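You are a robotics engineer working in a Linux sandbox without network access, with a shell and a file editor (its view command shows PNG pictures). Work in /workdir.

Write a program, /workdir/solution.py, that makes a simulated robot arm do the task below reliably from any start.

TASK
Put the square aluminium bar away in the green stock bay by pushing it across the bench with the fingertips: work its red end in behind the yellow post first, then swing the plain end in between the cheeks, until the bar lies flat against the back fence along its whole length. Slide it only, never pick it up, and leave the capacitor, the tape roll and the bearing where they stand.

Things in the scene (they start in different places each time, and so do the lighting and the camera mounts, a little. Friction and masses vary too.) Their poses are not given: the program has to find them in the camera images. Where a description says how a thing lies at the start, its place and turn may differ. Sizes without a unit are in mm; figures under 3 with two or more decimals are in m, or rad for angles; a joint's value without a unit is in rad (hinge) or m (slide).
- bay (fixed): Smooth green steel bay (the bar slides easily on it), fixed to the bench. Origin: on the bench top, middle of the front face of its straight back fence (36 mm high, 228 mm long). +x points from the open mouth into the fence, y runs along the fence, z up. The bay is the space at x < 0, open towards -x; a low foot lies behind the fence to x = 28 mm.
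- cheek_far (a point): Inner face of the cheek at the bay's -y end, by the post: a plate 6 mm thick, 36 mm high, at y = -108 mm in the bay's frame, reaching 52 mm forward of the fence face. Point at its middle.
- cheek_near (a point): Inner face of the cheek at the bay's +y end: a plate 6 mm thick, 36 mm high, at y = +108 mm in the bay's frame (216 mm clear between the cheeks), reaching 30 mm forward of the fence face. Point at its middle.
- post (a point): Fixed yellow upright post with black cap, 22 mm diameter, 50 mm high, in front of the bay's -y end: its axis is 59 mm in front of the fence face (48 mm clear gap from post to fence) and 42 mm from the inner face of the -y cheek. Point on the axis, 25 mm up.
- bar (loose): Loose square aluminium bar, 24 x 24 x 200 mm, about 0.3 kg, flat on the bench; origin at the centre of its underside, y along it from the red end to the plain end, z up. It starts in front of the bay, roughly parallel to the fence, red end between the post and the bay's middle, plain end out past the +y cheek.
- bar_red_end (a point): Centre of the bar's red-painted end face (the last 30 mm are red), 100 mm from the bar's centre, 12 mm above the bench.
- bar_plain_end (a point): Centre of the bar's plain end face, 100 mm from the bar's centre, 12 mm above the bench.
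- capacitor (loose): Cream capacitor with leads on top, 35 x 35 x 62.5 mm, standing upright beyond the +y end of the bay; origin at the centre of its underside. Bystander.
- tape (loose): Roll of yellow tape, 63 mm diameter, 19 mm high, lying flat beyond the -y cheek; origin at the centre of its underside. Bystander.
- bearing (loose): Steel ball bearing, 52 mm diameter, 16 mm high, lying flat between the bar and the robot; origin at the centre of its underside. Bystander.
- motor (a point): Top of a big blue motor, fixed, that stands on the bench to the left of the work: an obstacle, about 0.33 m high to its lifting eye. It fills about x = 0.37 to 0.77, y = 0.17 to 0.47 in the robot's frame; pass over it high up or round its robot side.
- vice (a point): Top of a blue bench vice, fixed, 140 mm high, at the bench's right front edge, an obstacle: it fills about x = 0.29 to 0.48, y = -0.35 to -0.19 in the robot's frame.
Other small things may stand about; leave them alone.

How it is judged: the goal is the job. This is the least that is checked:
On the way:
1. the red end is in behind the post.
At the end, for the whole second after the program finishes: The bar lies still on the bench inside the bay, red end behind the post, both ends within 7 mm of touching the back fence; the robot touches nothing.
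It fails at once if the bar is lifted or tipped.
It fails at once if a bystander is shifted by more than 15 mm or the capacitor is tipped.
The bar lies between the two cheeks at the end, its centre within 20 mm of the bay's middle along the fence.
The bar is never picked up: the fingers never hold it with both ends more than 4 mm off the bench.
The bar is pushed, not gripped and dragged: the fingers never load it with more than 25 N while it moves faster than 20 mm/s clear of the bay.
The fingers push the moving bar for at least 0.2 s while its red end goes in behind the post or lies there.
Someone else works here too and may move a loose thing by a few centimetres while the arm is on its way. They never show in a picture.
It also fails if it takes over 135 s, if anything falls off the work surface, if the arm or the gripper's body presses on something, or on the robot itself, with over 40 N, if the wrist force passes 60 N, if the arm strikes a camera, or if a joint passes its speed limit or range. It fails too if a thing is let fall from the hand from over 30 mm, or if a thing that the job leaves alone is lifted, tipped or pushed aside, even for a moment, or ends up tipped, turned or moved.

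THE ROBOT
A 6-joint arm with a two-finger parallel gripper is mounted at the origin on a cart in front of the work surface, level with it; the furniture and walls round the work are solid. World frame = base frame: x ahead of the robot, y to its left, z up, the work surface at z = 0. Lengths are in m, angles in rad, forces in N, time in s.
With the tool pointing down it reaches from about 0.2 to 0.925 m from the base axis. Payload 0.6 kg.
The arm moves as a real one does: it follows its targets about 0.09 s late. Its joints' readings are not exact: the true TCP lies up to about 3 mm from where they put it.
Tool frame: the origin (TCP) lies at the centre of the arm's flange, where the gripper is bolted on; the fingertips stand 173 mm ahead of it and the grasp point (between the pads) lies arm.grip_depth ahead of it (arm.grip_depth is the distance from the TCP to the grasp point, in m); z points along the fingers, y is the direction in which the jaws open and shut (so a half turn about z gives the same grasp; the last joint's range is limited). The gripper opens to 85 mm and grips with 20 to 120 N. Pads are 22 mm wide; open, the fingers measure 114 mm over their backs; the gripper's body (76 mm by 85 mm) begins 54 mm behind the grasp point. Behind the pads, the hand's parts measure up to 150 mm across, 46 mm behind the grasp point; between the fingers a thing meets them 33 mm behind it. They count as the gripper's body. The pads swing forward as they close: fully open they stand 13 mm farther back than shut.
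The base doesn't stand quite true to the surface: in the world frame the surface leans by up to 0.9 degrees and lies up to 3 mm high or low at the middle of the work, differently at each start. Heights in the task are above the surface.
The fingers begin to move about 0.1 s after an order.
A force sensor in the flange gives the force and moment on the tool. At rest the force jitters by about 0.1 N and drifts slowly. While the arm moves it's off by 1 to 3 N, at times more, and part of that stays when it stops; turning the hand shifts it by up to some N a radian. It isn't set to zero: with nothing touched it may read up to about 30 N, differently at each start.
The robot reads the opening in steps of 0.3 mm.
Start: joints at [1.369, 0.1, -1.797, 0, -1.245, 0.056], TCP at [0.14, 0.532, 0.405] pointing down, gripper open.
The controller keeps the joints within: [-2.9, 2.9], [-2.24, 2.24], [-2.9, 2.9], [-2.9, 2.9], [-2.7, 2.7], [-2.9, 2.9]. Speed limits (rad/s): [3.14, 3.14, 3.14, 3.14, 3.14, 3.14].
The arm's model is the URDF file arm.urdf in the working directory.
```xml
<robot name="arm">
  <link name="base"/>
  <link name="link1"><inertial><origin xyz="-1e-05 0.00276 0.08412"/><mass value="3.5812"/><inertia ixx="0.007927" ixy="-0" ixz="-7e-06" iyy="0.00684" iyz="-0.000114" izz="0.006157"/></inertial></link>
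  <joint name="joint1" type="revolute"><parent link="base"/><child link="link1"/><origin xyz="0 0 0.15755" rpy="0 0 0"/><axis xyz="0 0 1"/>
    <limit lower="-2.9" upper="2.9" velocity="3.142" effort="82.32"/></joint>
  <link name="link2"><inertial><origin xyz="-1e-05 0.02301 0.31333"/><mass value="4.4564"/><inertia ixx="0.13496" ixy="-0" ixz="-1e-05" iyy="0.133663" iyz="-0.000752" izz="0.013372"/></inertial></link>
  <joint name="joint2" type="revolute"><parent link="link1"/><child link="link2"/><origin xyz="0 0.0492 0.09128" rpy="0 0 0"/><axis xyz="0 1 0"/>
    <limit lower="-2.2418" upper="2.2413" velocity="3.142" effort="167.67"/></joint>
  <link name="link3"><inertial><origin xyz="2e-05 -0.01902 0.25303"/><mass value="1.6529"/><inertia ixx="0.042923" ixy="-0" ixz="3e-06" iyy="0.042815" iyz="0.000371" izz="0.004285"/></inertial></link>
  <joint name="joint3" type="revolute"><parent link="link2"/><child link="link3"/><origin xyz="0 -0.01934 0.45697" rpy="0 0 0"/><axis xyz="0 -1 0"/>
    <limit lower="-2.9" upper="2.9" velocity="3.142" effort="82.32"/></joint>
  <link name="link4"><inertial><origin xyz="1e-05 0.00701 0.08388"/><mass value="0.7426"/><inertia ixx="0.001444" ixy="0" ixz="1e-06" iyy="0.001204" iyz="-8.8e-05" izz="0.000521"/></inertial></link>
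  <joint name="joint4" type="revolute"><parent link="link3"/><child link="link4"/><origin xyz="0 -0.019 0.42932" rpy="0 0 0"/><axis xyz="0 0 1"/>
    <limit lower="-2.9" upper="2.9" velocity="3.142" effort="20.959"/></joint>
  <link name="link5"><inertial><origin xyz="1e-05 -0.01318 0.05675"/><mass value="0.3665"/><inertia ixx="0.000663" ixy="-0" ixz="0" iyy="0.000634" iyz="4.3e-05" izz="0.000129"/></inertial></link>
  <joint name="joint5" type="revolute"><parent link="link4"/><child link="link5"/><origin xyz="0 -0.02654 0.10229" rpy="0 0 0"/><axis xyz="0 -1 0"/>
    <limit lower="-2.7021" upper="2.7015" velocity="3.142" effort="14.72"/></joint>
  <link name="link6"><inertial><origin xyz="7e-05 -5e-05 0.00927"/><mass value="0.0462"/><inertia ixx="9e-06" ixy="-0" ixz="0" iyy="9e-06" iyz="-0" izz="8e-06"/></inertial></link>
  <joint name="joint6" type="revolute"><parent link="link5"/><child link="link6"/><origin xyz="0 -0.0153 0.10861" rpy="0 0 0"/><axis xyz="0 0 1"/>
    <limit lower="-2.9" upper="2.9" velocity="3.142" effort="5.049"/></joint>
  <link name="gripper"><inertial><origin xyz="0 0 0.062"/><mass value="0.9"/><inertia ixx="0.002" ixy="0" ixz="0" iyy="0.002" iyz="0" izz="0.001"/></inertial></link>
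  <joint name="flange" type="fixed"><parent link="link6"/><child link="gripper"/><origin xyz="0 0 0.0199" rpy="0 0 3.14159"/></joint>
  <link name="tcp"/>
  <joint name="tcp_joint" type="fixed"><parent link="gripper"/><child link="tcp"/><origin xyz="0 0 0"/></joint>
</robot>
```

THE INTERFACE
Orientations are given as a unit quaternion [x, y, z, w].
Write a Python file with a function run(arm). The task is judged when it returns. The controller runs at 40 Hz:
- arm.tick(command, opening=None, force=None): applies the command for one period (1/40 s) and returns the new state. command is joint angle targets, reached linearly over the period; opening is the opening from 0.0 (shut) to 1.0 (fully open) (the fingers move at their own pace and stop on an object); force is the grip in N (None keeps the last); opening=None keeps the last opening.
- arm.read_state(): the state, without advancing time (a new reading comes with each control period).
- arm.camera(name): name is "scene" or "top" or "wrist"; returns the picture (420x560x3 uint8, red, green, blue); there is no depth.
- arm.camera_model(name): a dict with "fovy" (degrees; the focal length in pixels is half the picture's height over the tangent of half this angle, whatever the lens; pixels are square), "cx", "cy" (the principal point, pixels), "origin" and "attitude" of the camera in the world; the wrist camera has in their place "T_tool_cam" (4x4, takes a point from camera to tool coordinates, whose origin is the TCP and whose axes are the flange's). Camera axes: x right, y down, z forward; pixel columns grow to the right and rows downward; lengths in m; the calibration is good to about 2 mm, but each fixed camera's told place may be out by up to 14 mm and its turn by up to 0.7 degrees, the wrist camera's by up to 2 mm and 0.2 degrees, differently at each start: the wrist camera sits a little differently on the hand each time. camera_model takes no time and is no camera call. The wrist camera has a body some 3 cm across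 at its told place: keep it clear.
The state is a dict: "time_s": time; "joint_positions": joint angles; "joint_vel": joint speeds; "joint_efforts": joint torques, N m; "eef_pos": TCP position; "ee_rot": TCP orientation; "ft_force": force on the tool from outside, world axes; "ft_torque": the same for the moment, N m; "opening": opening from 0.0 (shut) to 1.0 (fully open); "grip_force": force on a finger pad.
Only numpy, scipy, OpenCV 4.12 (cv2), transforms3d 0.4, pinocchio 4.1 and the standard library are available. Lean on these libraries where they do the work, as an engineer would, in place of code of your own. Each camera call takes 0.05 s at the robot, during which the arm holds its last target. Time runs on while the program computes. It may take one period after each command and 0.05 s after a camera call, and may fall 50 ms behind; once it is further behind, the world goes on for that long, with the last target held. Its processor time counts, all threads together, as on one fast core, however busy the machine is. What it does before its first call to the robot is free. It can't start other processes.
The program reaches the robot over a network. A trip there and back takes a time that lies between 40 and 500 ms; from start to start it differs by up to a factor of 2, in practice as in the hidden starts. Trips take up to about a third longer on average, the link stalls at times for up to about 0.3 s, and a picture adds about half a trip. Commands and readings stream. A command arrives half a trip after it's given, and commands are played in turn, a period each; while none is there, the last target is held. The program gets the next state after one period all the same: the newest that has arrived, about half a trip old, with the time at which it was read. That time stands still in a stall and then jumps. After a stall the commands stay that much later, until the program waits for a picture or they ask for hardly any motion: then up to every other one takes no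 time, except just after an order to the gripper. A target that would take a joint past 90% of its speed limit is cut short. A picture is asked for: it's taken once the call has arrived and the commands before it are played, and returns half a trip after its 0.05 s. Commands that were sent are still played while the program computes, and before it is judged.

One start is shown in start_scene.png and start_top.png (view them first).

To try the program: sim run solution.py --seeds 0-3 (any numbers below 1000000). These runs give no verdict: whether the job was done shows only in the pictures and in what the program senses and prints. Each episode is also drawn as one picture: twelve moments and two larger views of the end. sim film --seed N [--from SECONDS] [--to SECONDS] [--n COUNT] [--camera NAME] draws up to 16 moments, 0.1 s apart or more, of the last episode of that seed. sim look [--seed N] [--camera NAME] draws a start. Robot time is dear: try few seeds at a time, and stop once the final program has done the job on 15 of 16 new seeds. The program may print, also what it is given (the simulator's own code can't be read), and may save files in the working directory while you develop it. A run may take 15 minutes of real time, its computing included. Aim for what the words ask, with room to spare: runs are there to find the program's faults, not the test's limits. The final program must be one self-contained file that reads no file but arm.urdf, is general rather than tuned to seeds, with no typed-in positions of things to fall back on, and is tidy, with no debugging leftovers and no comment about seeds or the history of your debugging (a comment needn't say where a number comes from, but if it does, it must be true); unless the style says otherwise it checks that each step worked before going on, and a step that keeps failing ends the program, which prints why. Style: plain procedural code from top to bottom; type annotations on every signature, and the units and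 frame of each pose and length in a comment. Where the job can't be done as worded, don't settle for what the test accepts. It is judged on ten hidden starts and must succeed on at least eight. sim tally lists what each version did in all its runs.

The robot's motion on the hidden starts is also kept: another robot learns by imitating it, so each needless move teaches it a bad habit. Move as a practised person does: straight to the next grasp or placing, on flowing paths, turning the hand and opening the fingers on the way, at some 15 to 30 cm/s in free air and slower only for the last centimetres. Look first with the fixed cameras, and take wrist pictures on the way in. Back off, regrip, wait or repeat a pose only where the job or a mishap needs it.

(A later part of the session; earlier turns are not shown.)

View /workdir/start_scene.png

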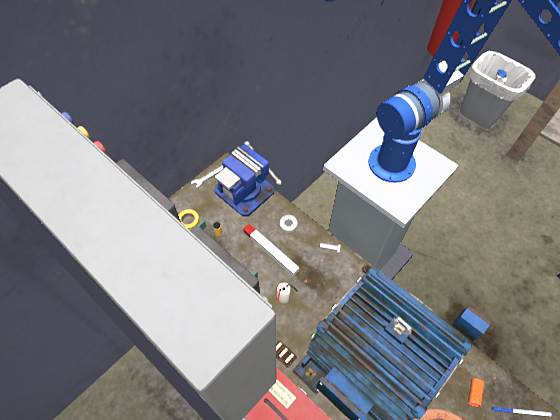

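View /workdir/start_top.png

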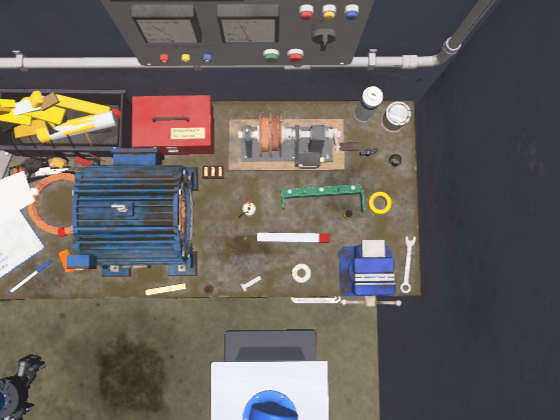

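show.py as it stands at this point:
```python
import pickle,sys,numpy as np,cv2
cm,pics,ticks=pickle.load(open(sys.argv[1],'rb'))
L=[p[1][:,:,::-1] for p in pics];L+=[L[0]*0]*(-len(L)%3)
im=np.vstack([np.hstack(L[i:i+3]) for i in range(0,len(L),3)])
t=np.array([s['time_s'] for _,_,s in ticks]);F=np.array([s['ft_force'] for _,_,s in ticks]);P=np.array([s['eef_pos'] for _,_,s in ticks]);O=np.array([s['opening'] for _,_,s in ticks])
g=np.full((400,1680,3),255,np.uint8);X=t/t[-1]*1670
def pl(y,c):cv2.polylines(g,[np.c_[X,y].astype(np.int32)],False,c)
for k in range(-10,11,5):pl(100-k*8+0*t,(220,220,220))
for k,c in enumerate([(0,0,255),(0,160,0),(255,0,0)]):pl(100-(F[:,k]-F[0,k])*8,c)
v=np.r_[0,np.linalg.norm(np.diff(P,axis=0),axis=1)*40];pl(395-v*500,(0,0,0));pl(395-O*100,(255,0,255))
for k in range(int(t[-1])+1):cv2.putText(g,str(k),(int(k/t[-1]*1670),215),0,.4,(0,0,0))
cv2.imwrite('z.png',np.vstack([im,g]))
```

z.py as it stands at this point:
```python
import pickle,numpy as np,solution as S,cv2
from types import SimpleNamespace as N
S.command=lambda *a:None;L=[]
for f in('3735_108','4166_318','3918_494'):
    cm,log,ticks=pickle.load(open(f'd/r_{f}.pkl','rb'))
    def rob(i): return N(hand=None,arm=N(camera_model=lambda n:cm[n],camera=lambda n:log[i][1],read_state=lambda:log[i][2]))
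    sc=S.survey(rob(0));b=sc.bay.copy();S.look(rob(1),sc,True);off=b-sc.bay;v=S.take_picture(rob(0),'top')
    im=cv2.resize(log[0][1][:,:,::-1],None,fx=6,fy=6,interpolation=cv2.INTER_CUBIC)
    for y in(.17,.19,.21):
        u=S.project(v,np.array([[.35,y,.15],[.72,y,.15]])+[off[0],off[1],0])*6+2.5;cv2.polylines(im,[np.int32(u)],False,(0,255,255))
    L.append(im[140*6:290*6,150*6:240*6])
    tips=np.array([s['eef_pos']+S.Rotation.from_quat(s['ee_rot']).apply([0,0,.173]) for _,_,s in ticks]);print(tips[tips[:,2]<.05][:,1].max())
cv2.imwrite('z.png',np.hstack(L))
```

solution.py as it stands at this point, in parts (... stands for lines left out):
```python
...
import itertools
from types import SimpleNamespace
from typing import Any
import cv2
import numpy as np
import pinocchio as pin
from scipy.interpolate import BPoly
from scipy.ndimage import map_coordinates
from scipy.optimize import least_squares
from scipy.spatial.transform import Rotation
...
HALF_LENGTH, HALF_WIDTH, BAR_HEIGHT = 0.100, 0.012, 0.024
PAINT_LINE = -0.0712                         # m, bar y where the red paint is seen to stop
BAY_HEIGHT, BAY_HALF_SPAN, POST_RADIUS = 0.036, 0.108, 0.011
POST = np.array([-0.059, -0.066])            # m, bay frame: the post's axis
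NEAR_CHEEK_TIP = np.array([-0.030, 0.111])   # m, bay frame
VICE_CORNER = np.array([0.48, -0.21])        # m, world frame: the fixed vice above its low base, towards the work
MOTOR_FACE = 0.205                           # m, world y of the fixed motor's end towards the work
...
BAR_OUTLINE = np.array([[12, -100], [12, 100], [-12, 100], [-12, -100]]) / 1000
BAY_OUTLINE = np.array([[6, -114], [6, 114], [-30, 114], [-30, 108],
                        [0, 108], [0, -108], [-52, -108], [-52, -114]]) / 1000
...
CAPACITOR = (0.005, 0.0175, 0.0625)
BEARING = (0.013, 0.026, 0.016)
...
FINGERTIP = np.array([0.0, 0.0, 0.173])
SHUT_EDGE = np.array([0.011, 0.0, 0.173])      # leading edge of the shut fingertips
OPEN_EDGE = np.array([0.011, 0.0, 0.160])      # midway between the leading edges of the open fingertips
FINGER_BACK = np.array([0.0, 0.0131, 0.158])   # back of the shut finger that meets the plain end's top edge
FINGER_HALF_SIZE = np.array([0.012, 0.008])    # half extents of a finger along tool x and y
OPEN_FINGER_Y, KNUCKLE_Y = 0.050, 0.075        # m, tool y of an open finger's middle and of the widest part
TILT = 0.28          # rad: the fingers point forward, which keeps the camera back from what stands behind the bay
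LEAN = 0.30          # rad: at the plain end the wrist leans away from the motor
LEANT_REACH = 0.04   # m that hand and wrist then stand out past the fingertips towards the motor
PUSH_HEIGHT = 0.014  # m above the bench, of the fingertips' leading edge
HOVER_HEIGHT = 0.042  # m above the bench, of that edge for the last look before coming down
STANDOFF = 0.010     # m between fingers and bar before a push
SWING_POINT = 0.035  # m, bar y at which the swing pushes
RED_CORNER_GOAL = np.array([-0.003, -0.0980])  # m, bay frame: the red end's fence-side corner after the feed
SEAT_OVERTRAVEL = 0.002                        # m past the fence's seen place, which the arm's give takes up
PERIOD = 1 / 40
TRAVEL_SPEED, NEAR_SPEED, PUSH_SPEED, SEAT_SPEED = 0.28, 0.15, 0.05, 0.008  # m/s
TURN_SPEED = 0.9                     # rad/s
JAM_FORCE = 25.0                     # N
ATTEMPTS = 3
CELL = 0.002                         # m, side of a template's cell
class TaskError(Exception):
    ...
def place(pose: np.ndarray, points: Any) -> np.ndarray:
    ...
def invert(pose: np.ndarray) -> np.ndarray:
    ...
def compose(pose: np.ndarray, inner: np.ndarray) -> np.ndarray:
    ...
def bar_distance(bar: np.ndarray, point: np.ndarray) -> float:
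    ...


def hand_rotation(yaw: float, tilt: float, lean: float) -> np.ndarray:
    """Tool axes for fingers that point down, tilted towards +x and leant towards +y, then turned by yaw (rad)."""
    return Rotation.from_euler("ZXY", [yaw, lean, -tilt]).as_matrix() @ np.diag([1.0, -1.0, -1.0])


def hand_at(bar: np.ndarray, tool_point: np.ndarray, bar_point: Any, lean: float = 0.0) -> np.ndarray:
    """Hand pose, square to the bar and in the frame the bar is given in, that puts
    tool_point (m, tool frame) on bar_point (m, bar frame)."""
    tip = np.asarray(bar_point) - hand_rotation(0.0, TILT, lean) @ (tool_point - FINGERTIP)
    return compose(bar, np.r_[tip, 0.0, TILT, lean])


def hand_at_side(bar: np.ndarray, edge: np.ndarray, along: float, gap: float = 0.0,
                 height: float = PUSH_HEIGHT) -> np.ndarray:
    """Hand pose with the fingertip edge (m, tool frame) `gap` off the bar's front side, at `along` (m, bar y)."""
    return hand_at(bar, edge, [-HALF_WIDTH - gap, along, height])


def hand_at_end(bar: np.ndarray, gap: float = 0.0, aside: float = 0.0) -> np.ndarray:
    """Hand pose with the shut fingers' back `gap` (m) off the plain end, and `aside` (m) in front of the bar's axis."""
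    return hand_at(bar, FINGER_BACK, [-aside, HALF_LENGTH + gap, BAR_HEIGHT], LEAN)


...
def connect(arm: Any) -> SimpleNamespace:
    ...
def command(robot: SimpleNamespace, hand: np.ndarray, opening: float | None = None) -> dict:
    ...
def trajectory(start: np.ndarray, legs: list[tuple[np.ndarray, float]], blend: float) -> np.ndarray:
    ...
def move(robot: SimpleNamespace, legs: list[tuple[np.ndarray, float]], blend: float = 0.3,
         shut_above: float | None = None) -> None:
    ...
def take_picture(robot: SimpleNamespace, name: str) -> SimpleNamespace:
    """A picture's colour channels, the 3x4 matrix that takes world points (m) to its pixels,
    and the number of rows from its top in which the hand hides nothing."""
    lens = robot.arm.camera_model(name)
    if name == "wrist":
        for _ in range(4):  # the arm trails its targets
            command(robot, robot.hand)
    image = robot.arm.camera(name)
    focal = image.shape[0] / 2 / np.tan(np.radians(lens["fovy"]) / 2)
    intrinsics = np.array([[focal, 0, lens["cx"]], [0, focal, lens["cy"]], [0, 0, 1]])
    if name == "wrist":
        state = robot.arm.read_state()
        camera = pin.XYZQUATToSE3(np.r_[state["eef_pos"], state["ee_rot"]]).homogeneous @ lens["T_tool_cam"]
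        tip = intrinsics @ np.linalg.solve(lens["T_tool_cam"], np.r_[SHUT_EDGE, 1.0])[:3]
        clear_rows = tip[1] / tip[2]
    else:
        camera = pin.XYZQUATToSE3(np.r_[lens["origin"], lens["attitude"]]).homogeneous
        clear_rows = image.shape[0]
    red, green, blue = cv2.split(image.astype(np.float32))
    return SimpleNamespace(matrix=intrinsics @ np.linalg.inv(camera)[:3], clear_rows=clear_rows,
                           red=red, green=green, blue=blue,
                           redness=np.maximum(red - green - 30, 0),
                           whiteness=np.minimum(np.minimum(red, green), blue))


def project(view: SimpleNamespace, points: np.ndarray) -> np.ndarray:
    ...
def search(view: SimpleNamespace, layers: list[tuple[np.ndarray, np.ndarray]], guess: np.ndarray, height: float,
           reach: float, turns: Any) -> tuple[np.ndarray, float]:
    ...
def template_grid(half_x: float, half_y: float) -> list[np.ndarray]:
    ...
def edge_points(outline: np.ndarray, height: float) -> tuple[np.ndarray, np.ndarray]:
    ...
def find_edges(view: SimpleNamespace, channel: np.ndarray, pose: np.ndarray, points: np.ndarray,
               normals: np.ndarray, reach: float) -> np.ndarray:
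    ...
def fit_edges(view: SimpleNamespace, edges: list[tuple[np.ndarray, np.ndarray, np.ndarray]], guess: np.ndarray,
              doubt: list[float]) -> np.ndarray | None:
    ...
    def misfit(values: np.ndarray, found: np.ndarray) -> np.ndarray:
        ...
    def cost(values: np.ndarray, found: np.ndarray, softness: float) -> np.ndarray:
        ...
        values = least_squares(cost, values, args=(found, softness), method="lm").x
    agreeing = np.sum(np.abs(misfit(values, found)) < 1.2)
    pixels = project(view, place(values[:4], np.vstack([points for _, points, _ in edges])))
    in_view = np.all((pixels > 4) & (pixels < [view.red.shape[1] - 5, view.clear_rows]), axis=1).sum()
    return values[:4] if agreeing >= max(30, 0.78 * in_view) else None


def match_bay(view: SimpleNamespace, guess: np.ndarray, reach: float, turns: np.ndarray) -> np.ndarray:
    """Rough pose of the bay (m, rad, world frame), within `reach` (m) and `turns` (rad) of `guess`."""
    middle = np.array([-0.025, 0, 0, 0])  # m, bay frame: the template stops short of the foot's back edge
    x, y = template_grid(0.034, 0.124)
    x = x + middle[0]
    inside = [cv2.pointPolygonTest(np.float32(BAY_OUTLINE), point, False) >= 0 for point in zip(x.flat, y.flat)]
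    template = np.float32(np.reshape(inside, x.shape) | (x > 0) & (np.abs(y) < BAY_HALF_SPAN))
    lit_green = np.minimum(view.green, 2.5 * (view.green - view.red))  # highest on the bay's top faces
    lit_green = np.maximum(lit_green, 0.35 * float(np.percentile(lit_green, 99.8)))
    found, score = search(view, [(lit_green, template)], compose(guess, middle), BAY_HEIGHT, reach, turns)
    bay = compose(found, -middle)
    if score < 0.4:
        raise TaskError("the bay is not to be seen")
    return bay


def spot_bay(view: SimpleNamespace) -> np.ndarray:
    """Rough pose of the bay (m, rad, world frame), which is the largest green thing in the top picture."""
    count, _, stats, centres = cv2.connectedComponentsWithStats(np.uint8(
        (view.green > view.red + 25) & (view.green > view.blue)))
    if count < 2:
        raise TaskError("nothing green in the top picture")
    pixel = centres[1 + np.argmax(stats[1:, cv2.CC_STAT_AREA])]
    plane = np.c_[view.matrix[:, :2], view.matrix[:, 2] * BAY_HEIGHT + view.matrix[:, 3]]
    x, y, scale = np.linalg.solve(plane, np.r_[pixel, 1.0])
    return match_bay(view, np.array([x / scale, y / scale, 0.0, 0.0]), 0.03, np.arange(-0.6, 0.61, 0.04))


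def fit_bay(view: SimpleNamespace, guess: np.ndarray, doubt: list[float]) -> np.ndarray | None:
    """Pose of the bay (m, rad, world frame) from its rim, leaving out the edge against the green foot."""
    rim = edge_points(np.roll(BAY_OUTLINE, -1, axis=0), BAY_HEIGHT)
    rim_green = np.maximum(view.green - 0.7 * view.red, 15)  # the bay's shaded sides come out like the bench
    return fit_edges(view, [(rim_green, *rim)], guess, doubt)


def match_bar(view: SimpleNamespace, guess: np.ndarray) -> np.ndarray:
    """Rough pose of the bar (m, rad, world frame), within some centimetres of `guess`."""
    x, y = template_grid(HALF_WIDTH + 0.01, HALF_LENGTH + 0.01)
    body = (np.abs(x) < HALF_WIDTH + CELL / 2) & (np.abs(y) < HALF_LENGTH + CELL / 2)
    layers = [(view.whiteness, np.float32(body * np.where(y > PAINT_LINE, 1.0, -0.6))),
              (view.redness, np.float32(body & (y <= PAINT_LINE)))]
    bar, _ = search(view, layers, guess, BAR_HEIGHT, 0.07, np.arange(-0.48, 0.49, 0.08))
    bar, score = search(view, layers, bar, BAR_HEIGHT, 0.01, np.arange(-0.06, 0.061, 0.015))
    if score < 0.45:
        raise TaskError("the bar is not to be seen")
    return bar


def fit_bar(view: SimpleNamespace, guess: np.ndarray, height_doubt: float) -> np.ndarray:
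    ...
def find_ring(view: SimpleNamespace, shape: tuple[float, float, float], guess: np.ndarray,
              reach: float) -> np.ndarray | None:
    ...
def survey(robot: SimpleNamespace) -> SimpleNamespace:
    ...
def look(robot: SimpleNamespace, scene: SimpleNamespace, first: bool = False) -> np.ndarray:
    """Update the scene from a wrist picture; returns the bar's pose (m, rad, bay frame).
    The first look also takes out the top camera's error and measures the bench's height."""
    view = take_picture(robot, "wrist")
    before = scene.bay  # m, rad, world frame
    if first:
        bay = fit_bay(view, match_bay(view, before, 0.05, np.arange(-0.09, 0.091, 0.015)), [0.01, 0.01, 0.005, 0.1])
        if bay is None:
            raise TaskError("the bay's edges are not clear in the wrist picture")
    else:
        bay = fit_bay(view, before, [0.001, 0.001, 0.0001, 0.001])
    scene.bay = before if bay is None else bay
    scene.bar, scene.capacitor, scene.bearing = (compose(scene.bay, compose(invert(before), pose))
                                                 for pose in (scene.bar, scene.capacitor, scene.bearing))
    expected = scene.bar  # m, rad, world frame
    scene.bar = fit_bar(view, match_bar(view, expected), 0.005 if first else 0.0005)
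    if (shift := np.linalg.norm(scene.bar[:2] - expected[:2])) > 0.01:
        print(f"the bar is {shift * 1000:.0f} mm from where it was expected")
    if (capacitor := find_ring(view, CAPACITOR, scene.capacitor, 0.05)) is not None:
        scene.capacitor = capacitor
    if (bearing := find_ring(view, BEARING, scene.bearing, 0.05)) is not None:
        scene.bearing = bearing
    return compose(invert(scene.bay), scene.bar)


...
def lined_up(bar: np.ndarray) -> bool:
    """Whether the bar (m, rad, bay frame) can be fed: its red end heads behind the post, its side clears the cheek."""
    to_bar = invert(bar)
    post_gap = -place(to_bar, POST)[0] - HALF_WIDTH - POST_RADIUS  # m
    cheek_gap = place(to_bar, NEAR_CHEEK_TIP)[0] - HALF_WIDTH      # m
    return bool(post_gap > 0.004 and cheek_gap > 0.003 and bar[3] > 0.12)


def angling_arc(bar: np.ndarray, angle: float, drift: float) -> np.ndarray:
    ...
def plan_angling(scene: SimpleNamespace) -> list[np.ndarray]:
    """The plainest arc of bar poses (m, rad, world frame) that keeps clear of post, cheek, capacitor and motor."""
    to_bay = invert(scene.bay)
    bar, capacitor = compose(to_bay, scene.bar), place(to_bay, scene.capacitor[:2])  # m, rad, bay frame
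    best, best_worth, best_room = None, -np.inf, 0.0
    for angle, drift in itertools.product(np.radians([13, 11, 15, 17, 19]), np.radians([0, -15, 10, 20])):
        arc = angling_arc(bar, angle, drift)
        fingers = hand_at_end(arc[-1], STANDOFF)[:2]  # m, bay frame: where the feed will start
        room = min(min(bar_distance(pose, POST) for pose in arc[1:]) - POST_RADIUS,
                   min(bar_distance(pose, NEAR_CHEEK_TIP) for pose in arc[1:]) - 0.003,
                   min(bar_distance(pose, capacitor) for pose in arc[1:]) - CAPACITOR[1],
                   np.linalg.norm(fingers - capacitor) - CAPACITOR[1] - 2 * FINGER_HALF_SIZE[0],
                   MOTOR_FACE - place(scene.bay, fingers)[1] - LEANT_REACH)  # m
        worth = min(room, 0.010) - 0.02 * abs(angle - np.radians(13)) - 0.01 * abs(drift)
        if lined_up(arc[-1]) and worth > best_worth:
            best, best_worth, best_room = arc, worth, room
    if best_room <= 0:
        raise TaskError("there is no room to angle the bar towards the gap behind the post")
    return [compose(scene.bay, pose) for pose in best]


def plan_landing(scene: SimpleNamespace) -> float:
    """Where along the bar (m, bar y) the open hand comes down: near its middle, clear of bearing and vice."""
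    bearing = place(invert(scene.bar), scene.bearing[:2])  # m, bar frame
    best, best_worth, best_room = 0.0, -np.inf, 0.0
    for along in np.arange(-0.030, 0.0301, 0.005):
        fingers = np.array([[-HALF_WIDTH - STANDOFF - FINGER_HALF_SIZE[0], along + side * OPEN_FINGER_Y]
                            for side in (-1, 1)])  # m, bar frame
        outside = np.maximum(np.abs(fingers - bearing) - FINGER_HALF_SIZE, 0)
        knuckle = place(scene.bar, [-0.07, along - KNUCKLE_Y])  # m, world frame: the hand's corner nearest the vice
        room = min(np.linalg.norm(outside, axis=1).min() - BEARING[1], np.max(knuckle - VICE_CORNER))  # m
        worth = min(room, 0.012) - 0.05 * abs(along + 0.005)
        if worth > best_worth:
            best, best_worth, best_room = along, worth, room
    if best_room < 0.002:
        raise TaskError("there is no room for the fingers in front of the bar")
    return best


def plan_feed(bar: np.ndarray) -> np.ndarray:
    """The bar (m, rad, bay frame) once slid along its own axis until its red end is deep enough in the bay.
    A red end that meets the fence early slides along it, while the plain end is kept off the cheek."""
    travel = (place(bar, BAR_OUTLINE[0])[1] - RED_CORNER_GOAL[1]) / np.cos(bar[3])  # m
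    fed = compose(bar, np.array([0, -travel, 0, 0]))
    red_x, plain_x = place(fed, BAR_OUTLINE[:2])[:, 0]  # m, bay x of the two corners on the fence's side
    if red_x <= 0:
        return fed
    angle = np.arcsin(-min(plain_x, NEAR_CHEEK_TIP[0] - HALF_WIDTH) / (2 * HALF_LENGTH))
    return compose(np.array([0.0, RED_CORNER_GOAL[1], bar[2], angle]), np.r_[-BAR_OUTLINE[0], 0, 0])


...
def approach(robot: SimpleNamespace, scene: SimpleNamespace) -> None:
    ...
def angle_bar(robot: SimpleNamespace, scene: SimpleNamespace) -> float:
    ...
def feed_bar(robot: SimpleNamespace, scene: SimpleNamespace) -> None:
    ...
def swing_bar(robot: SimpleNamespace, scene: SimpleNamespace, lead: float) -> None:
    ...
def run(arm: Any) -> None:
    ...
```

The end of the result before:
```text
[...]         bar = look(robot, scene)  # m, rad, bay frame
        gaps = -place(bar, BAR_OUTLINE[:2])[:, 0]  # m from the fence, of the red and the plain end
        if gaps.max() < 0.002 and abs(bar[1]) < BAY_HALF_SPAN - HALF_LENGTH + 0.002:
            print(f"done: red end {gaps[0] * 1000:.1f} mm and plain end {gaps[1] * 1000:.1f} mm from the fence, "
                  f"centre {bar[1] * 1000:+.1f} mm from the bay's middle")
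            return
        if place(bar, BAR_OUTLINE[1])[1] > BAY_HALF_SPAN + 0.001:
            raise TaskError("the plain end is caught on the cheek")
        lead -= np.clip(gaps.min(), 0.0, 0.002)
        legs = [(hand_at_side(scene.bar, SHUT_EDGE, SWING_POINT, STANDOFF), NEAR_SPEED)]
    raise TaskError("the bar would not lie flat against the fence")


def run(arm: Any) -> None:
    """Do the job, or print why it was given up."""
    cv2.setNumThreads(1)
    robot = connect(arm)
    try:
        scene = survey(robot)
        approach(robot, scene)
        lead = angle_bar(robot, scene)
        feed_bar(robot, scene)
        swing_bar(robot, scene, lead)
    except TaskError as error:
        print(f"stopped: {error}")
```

```bash
cd /workdir; python - <<'E'
s=open('/workdir/solution.py').read()
def rep(a,b):
    global s
    assert a in s,a
    s=s.replace(a,b)
rep("[13, 11, 15, 17, 19]","[9, 11, 13, 15, 17, 19]")
rep("cheek_gap > 0.003","cheek_gap > 0.005")
rep("np.arange(-0.030, 0.0301, 0.005)","np.arange(-0.040, 0.0401, 0.005)")
rep('''def hand_at(bar: np.ndarray, tool_point: np.ndarray, bar_point: Any, lean: float = 0.0) -> np.ndarray:
    """Hand pose, square to the bar and in the frame the bar is given in, that puts
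    tool_point (m, tool frame) on bar_point (m, bar frame)."""
    tip = np.asarray(bar_point) -''','''def hand_at(pose: np.ndarray, tool_point: np.ndarray, point: Any, lean: float = 0.0) -> np.ndarray:
    """Hand pose (m, rad, parent frame of `pose`), square to the frame `pose`, that puts
    tool_point (m, tool frame) on `point` (m, frame `pose`)."""
    tip = np.asarray(point) -''')
rep("return compose(bar, np.r_[tip","return compose(pose, np.r_[tip")
rep('''"""Hand pose with the fingertip edge (m, tool frame) `gap` off the bar's front side, at `along` (m, bar y)."""''','''"""Hand pose (m, rad, in the frame the bar is given in) with the fingertip edge (m, tool frame)
    `gap` (m) off the bar's front side, at `along` (m, bar y) and `height` (m, bar z)."""''')
rep('''"""Hand pose with the shut fingers' back `gap` (m) off the plain end, and `aside` (m) in front of the bar's axis."""''','''"""Hand pose (m, rad, in the frame the bar is given in) with the shut fingers' back
    `gap` (m) off the plain end and `aside` (m) in front of the bar's axis."""''')
open('/workdir/solution.py','w').write(s)
E
python synth.py | tail -1
cat solution.py wrap.txt > fa.py; cat >> fa.py <<'E'
_pa=plan_angling;_pf=plan_feed;n=[0,0]
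def plan_angling(s):
    n[0]+=1;a=_pa(s);return a[:5] if n[0]==1 else a
def plan_feed(b):
    n[1]+=1;f=_pf(b);return compose(f,np.array([0,.012,0,0])) if n[1]==1 else f
E
cat solution.py wrap.txt > fb.py; cat >> fb.py <<'E'
_pa=plan_angling
def plan_angling(s):
    a=_pa(s);return a+[compose(a[-1],np.array([.014,0,0,0]))]
E
sim run fa.py --seeds 20; sim run fb.py --seeds 21
```

```text
Counter({'ok': 226, 'there is no room to angle the bar towards the gap behind the post': 8})
seed 20: ran (25.83 s, 0.33 s of it while the program computed)
  peaks (forces smoothed over 0.04 s; joint_speed as a share of its limit): {'wrist_N': 5.77, 'joint_speed': 0.41}
  printed:
    d/r_4042_-61.pkl
      t 4.9 bar [-105.3, 77.5, -3.4] 15.5 red [-66.9, -15.6] shifts [0.8, 4.5, 2.8] [606.0, -202.0, 6.0, -47.0]
      t 6.8 bar [-104.7, 78.0, -2.0] 15.4 red [-66.5, -15.2] shifts [0.7, 0.0, 0.0] 
      t 9.0 bar [-81.2, 84.7, -2.4] 14.1 red [-45.1, -9.4] shifts [0.8, 0.0, 0.0] 
      t 11.0 bar [-58.4, 89.6, -2.3] 12.9 red [-24.4, -5.2] shifts [0.6, 0.0, 0.0] 
    angled: 12.9 degrees to the fence
      t 16.9 bar [-39.6, 8.4, -1.9] 12.4 red [-6.3, -86.7] shifts [0.3, 0.0, 0.0] 
      t 20.8 bar [-37.1, -4.1, -1.6] 12.5 red [-3.8, -99.1] shifts [1.1, 0.0, 0.0] 
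    fed: red end behind the post, 8.9 mm from the far cheek
      t 24.4 bar [-11.7, -1.2, -0.4] -0.1 red [0.2, -101.2] shifts [1.2, 34.0, 0.0] 
    done: red end -0.2 mm and plain end -0.4 mm from the fence, centre -1.2 mm from the bay's middle
seed 20 drawn, picture: /workdir/pics/film_15_20.png
1 run
seed 21: ran (11.56 s, 0.15 s of it while the program computed)
  peaks (forces smoothed over 0.04 s; joint_speed as a share of its limit): {'wrist_N': 1.68, 'joint_speed': 0.36}
  printed:
    d/r_4317_142.pkl
      t 5.1 bar [-99.5, 92.0, -2.0] -5.6 red [-97.3, -8.6] shifts [2.5, 2.8, 4.5] [613.0, -187.0, 4.0, -176.0]
      t 7.0 bar [-100.3, 92.5, -0.8] -5.6 red [-98.1, -8.1] shifts [0.9, 0.0, 0.0] 
      t 9.8 bar [-43.3, 97.4, -0.5] 12.9 red [-9.2, 2.7] shifts [3.1, 0.0, 0.0] 
    stopped: there is no room to angle the bar towards the gap behind the post
seed 21 drawn, picture: /workdir/pics/film_16_21.png
1 run
```

```bash
cd /workdir; python - <<'E'
s=open('/workdir/solution.py').read()
def rep(a,b):
    global s
    assert a in s,a
    s=s.replace(a,b)
rep("cheek_gap > 0.005","cheek_gap > 0")
rep('''    if red_x <= 0:
        return fed
    angle = np.arcsin(-min(plain_x, NEAR_CHEEK_TIP[0] - HALF_WIDTH) / (2 * HALF_LENGTH))
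''','''    plain_limit = NEAR_CHEEK_TIP[0] - 0.010  # m, bay x: leaves the fingers room to pass the cheek
    if red_x <= 0 and plain_x <= plain_limit:
        return fed
    angle = np.arcsin(-min(plain_x, plain_limit) / (2 * HALF_LENGTH))
''')
open('/workdir/solution.py','w').write(s)
E
cat solution.py wrap.txt > fb.py; cat >> fb.py <<'E'
_pa=plan_angling
def plan_angling(s):
    a=_pa(s);return a+[compose(a[-1],np.array([.014,0,0,0]))]
E
sim run fb.py --seeds 21; python show.py d/r_4042_-61.pkl
```

View /workdir/z.png

```text
seed 21: ran (21.42 s, 0.1 s of it while the program computed)
  peaks (forces smoothed over 0.04 s; joint_speed as a share of its limit): {'wrist_N': 5.95, 'joint_speed': 0.36}
  printed:
    d/r_4317_142.pkl
      t 5.0 bar [-99.5, 92.0, -2.0] -5.6 red [-97.3, -8.7] shifts [2.5, 2.8, 4.5] [613.0, -187.0, 5.0, -176.0]
      t 6.9 bar [-100.4, 92.5, -1.1] -5.6 red [-98.2, -8.2] shifts [1.0, 0.0, 0.0] 
      t 9.8 bar [-43.1, 97.5, -0.7] 12.9 red [-9.1, 2.7] shifts [3.2, 0.0, 0.0] 
    angled: 12.9 degrees to the fence
      t 16.3 bar [-30.8, -0.8, -1.1] 11.0 red [0.1, -96.7] shifts [1.9, 0.0, 0.0] 
    fed: red end behind the post, 11.3 mm from the far cheek
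      t 19.8 bar [-11.2, 0.7, -0.5] -0.1 red [0.6, -99.3] shifts [1.1, 0.0, 0.0] 
    done: red end -0.6 mm and plain end -1.1 mm from the fence, centre +0.7 mm from the bay's middle
seed 21 drawn, picture: /workdir/pics/film_17_21.png
1 run
```

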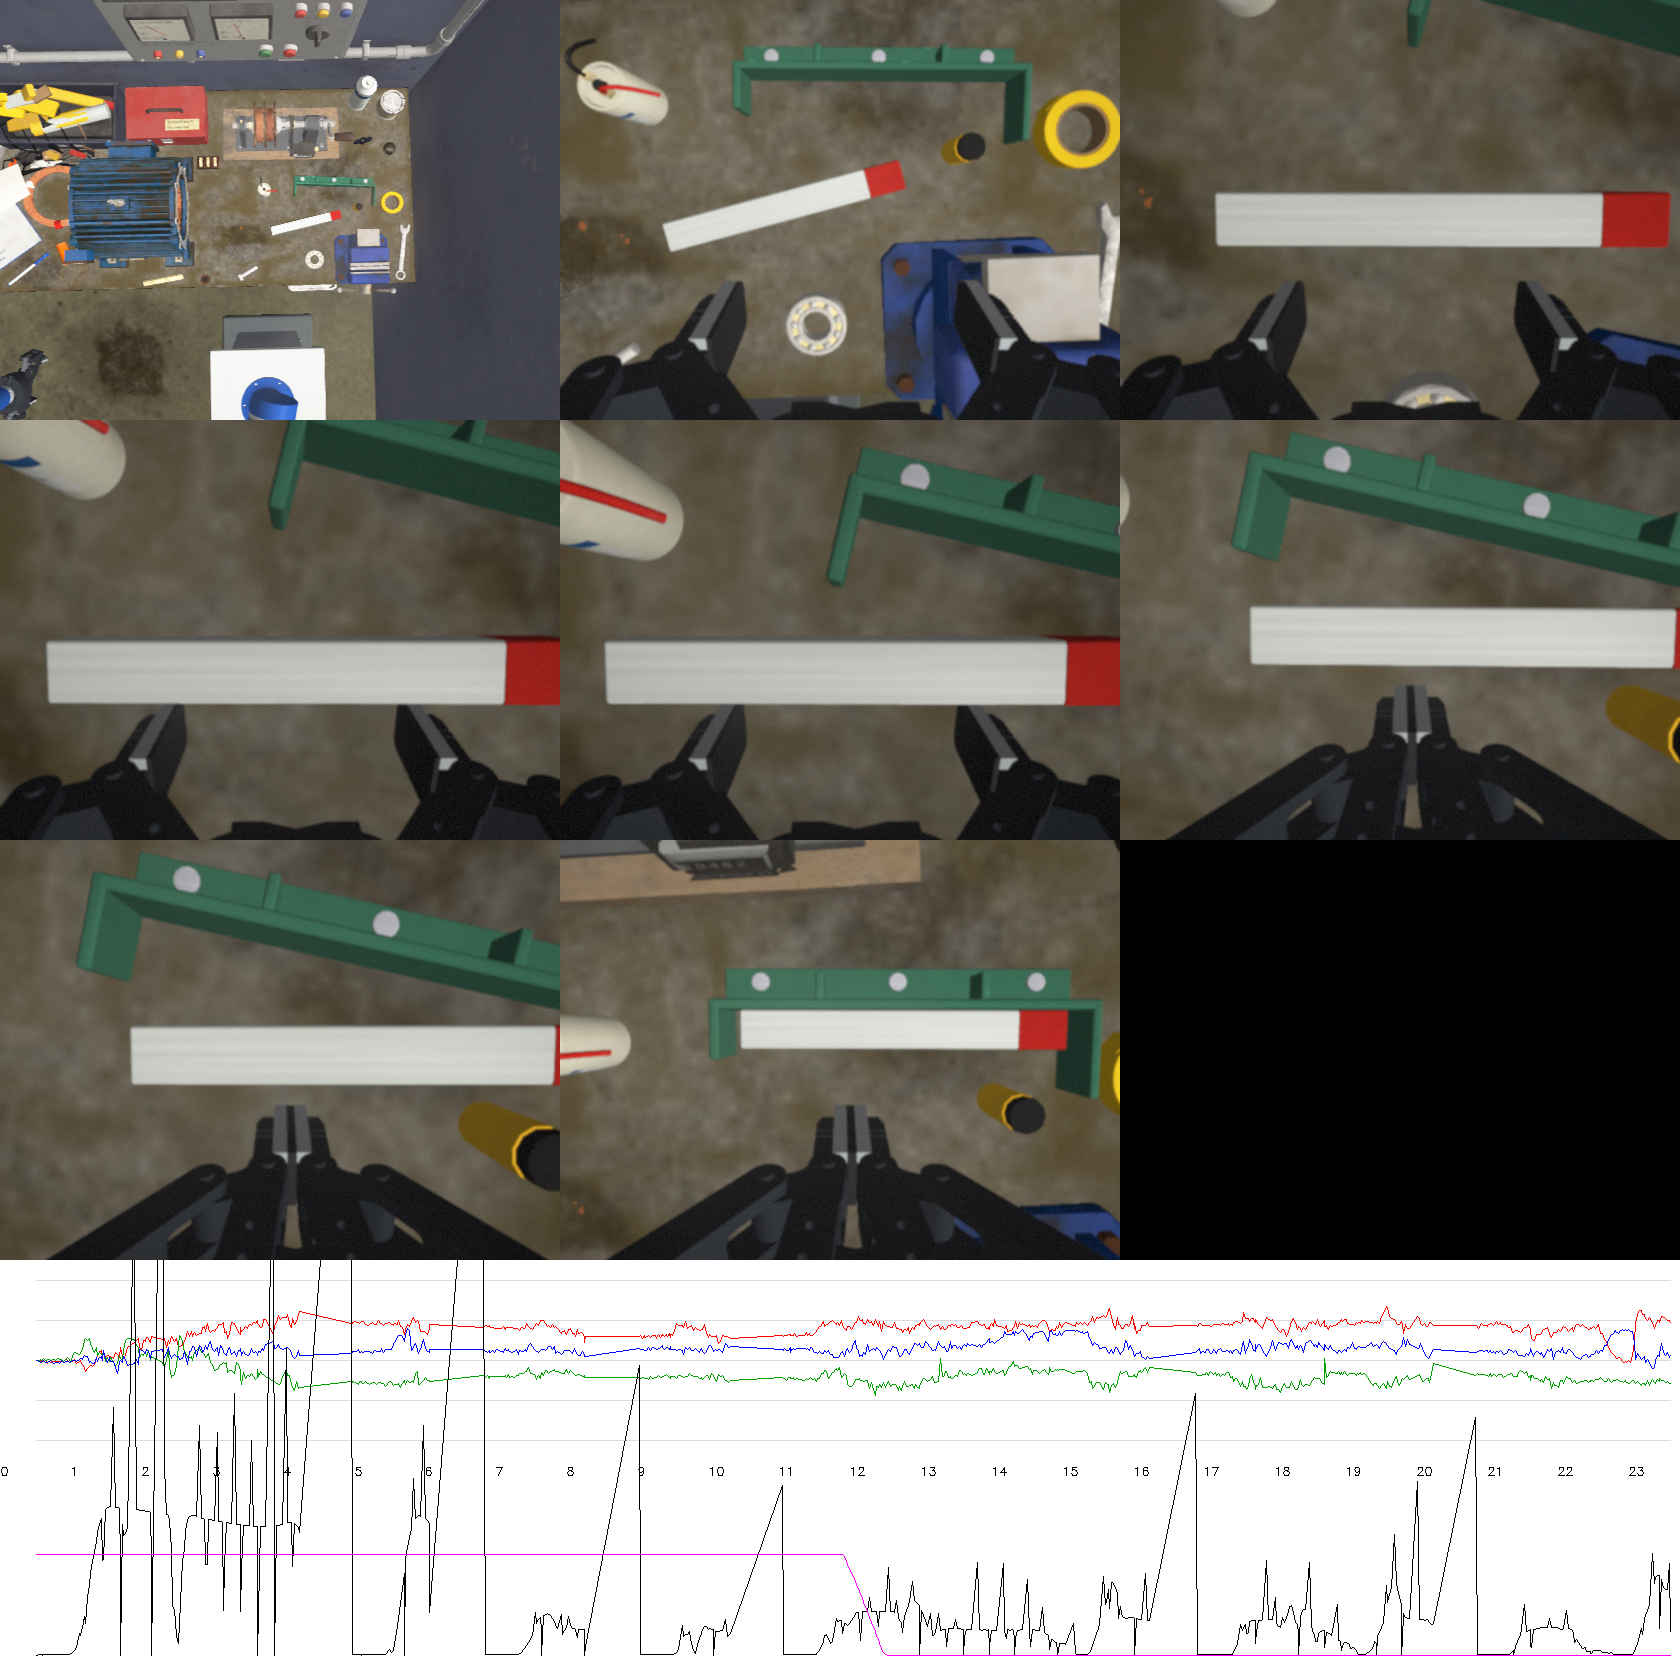

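```bash
cd /workdir; cat > z.py <<'E'
import pickle,glob,numpy as np,solution as S,cv2
from types import SimpleNamespace as N
from scipy.ndimage import map_coordinates as mc
S.command=lambda *a:None;L=[]
for f in sorted(glob.glob('d/r_*')):
    cm,log,ticks=pickle.load(open(f,'rb'))
    def rob(i): return N(hand=None,arm=N(camera_model=lambda n:cm[n],camera=lambda n:log[i][1],read_state=lambda:log[i][2]))
    sc=S.survey(rob(0));S.look(rob(1),sc,True);v=S.take_picture(rob(1),'wrist');ch=np.maximum(v.green-.7*v.red,15)
    def at(p):u=S.project(v,S.place(sc.bay,np.array([p])));return int(mc(ch,u.T[::-1],order=1)[0])
    P,Nn=S.edge_points(np.roll(S.BAY_OUTLINE,-1,axis=0),.036)
    print(f,'top',at([.003,.03,.036]),'front',at([0,.03,.018]),'near',at([-.015,.108,.018]),'far',at([-.03,-.108,.018]),'bench',at([-.03,0,0]),len(S.find_edges(v,ch,sc.bay,P,Nn,3)))
    L.append(cv2.resize(log[1][1][20:150,150:520,::-1],None,fx=1.5,fy=1.5))
L+=[L[0]*0]*(-len(L)%3);cv2.imwrite('z.png',np.vstack([np.hstack(L[i:i+3]) for i in range(0,len(L),3)]))
E
python z.py
```

View /workdir/z.png

```text
d/r_3735_108.pkl top 79 front 28 near 34 far 30 bench 18 135
d/r_3755_88.pkl top 73 front 27 near 25 far 46 bench 26 135
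d/r_3758_33.pkl top 62 front 29 near 27 far 21 bench 20 135
d/r_3917_283.pkl top 94 front 37 near 33 far 34 bench 24 135
d/r_3918_494.pkl top 86 front 30 near 37 far 29 bench 21 135
d/r_3961_378.pkl top 75 front 27 near 25 far 43 bench 24 135
d/r_4042_-61.pkl top 71 front 42 near 59 far 29 bench 16 120
d/r_4166_318.pkl top 79 front 34 near 39 far 34 bench 17 135
d/r_4174_154.pkl top 74 front 35 near 30 far 37 bench 16 135
d/r_4237_84.pkl top 88 front 35 near 32 far 31 bench 27 135
d/r_4255_328.pkl top 87 front 39 near 37 far 35 bench 30 135
d/r_4256_91.pkl top 83 front 33 near 37 far 25 bench 31 135
d/r_4317_142.pkl top 97 front 30 near 46 far 34 bench 19 135
```

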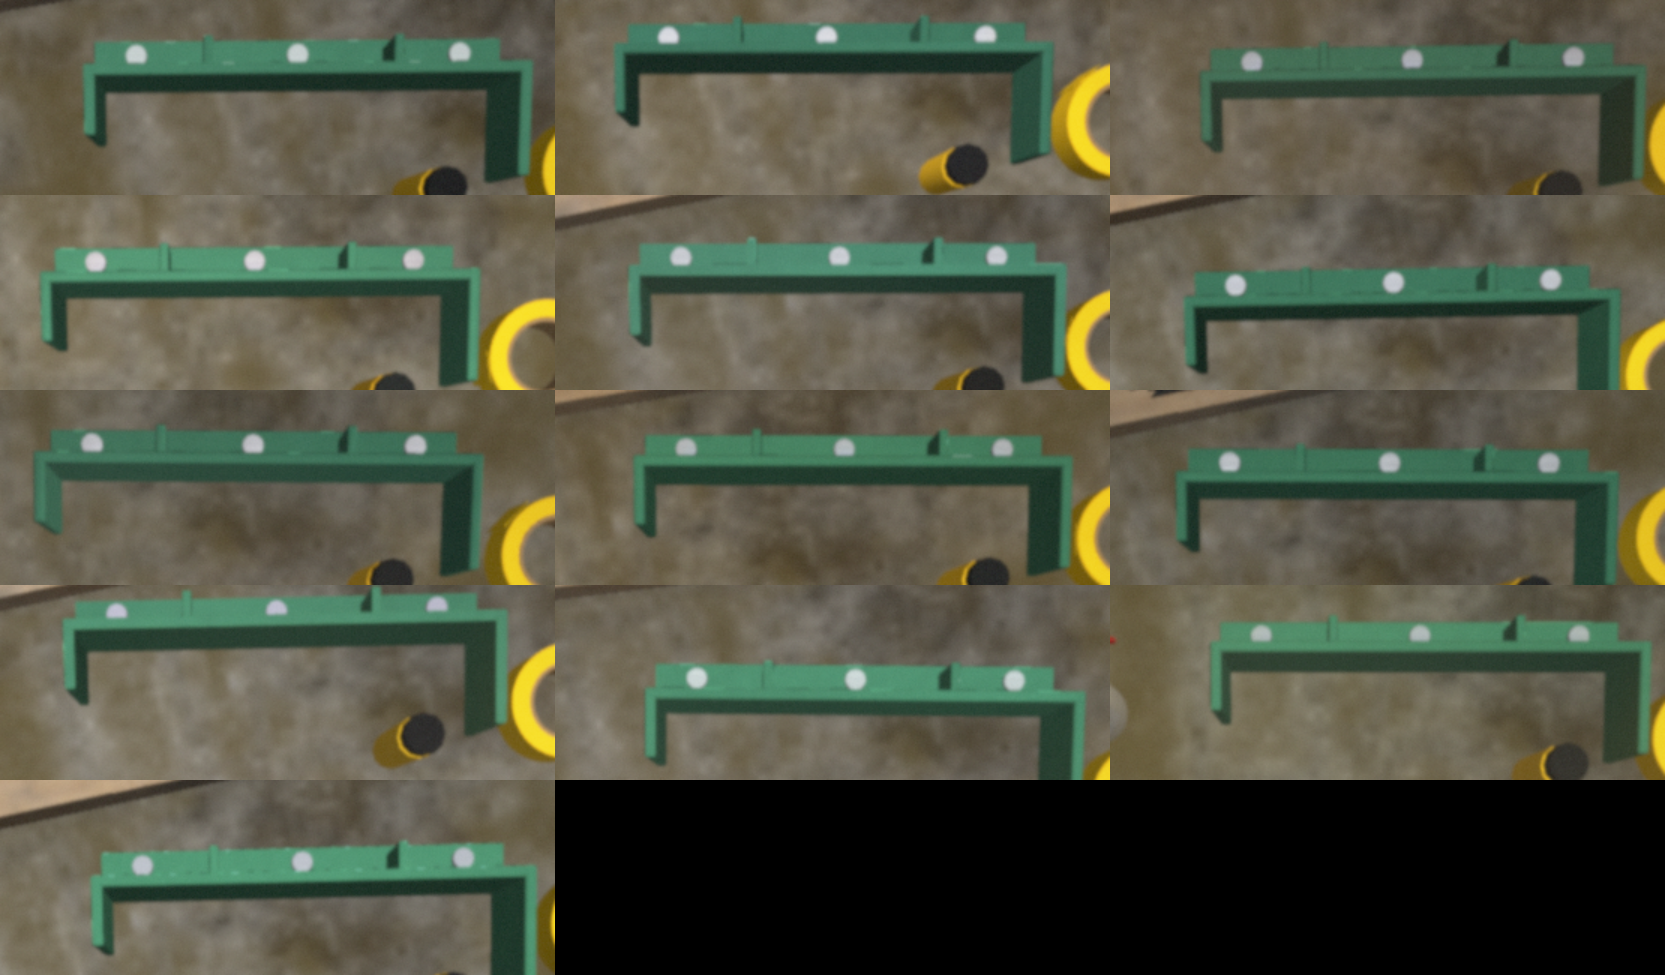

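```bash
cd /workdir; cp solution.py old.py; python - <<'E'
s=open('/workdir/solution.py').read()
def rep(a,b):
    global s
    assert a in s,a
    s=s.replace(a,b)
a=s.index("def match_bay");b=s.index("def spot_bay")
s=s[:a]+'''def match_bay(view: SimpleNamespace, guess: np.ndarray, reach: float, turns: np.ndarray) -> np.ndarray:
    """Rough pose of the bay (m, rad, world frame), within `reach` (m) and `turns` (rad) of `guess`."""
    middle = np.array([-0.025, 0, 0, 0])  # m, bay frame: the template stops short of the foot's back edge
    x, y = template_grid(0.036, 0.124)
    x = x + middle[0]
    template = np.float32((x > 0) & (np.abs(y) < BAY_HALF_SPAN))  # the foot
    eye = place(invert(guess), view.origin)  # m, bay frame
    for height in np.linspace(0, BAY_HEIGHT, 10):  # slices of the walls, as the camera sees them in the rim's plane
        outline = eye[:2] + (BAY_OUTLINE - eye[:2]) * (eye[2] - BAY_HEIGHT) / (eye[2] - height)
        cv2.fillPoly(template, [np.int32(np.round((outline - [x.min(), y.min()]) / CELL))], 1.0)
    found, score = search(view, [(view.greenness, template)], compose(guess, middle), BAY_HEIGHT, reach, turns)
    if score < 0.5:
        raise TaskError("the bay is not to be seen")
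    return compose(found, -middle)


'''+s[b:]
a=s.index("def fit_bay");b=s.index("def match_bar")
s=s[:a]+'''def fit_bay(view: SimpleNamespace, guess: np.ndarray, doubt: list[float]) -> np.ndarray | None:
    """Pose of the bay (m, rad, world frame) from its silhouette, which does not depend on the light: the foot of
    each wall that faces the camera and the top of the others. The fence's back, over the green foot, is left out."""
    points, normals = edge_points(np.roll(BAY_OUTLINE, -1, axis=0), BAY_HEIGHT)  # m, bay frame
    points[((place(invert(guess), view.origin) - points) * normals).sum(axis=1) > 0, 2] = 0.0
    return fit_edges(view, [(view.greenness, points, normals)], guess, doubt)


'''+s[b:]
rep('''clear_rows=clear_rows,
                           red=red, green=green, blue=blue,
''','''origin=camera[:3, 3],
                           clear_rows=clear_rows, red=red, green=green, blue=blue,
                           greenness=np.clip(500 * (green - red) / (green + red + 1), 0, 100),
''')
rep('''its pixels,
    and the number''','''its pixels, the camera's
    origin (m, world frame) and the number''')
rep('''    if (capacitor := find_ring(view, CAPACITOR, scene.capacitor, 0.05)) is not None:''','''    if first and (capacitor := find_ring(view, CAPACITOR, scene.capacitor, 0.05)) is not None:''')
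rep('''    if (bearing := find''','''    if first and (bearing := find''')
rep("The first look also takes out the top camera's error and measures the bench's height.","The first look, from high up, also takes out the top camera's error, measures the bench's height and\n    finds the bystanders again.")
open('/workdir/solution.py','w').write(s)
E
cat > cmp.py <<'E'
import pickle,glob,numpy as np,solution,old,cv2
from types import SimpleNamespace as N
np.set_printoptions(suppress=True,precision=1,linewidth=200)
for f in sorted(glob.glob('d/r_*')):
    cm,log,ticks=pickle.load(open(f,'rb'))
    def rob(i): return N(hand=None,arm=N(camera_model=lambda n:cm[n],camera=lambda n:log[i][1],read_state=lambda:log[i][2]))
    R=[]
    for S in(old,solution):
        S.command=lambda *a:None
        sc=S.survey(rob(0));r=[sc.bay.copy()];ok=''
        v=S.take_picture(rob(1),'wrist');g=S.match_bay(v,sc.bay,.05,np.arange(-.09,.091,.015));b=S.fit_bay(v,g,[.01,.01,.005,.1]);r+=[b];
        if b is None: print('FAIL',f);b=g;r[-1]=g
        gm=(g-b)*1e3
        for i in range(2,len(log)):
            n=S.fit_bay(S.take_picture(rob(i),'wrist'),b,[.001,.001,.0001,.001]);ok+='n' if n is None else 'y';b=b if n is None else n;r.append(b)
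        R.append((np.array(r)*1e3,ok))
    d=R[1][0]-R[0][0];print(f[4:-4],R[0][1],R[1][1],'match',gm,'first',d[1],'angle',d[3,:2],'preswing',d[-2],'last',d[-1,:2])
E
python cmp.py
```

```text
3735_108 nyyn nyyn match [ 1.4 -1.7 -7.6 -6.7] first [ 0.8  0.   2.  -0.6] angle [ 0.6 -0.3] preswing [ 0.8 -1.3  2.  -0.7] last [ 0.8 -1.3]
3755_88 nyyy nynn match [-0.8  0.8 -0.3 -0.4] first [ 0.6 -0.1  1.7 -2.5] angle [ 0.4 -0.4] preswing [ 1.6  1.6  1.8 -1.8] last [0.6 0.1]
3758_33 nyyn yyyn match [ 2.1 -0.1 -4.8  3. ] first [ 0.9  0.2  1.1 -0.2] angle [ 1. -0.] preswing [ 1.2 -0.7  1.  -0.4] last [ 1.2 -0.7]
3917_283 nyyn nyyn match [ 2.1 -1.1 -2.3 -6.5] first [ 0.8  0.1  1.8 -0.6] angle [ 0.7 -0.1] preswing [ 1.1 -1.2  1.8 -0.7] last [ 1.1 -1.2]
3918_494 nyyn yyyn match [ 1.3 -0.4 -0.8 -2.9] first [0.6 0.3 2.  0.3] angle [0.1 0. ] preswing [ 0.3 -1.2  2.  -0.4] last [ 0.3 -1.2]
3961_378 nyyn yyyn match [ 1.4 -0.4 -0.5 -1.2] first [ 0.6  0.1  1.7 -2.3] angle [ 0.2 -0.1] preswing [ 0.6 -1.3  1.7 -1.4] last [ 0.6 -1.3]
4042_-61 nnyyyy yyyyyn match [ 2.5 -1.  -6.7 -7.7] first [ 0.9 -0.   0.9  0. ] angle [1.1 1.3] preswing [ 0.5 -0.   0.8 -0.4] last [-0.1 -1.1]
4166_318 nyyn yyyn match [ 0.   0.7 -1.   1.3] first [-0.   0.2  1.5 -0.6] angle [0.  0.1] preswing [ 0.1 -1.   1.5 -0.3] last [ 0.1 -1. ]
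4174_154 yyyn yyyn match [ 2.6 -1.9 -4.4  1.8] first [0.2 0.2 1.5 0.2] angle [0.1 0.1] preswing [ 0.3 -1.1  1.5  0.1] last [ 0.3 -1.1]
4237_84 nyyn yyyn match [ 1.9 -0.5 -4.  -4.8] first [ 0.1  0.2  2.1 -1.6] angle [-0.  -0.2] preswing [ 0.2 -1.3  2.1 -1.3] last [ 0.2 -1.3]
4255_328 nyyy nyyn match [ 3.8 -1.9 -3.6 -5. ] first [ 0.1  0.2  1.9 -1.3] angle [ 0.1 -0.1] preswing [ 0.2 -1.1  1.9 -1.2] last [-1.  -1.7]
4256_91 nyyny yyynn match [ 1.3  0.4 -2.5  0.8] first [ 0.   0.2  1.4 -0.5] angle [-0.1 -0.1] preswing [ 0.3 -0.8  1.4 -1.3] last [-0.5 -2.1]
4317_142 nyyn yyyn match [ 3.2 -2.6 -5.7 -6.9] first [ 0.7  0.   1.1 -1.7] angle [ 0.4 -0.2] preswing [ 0.  -0.1  1.  -1.6] last [ 0.  -0.1]
```

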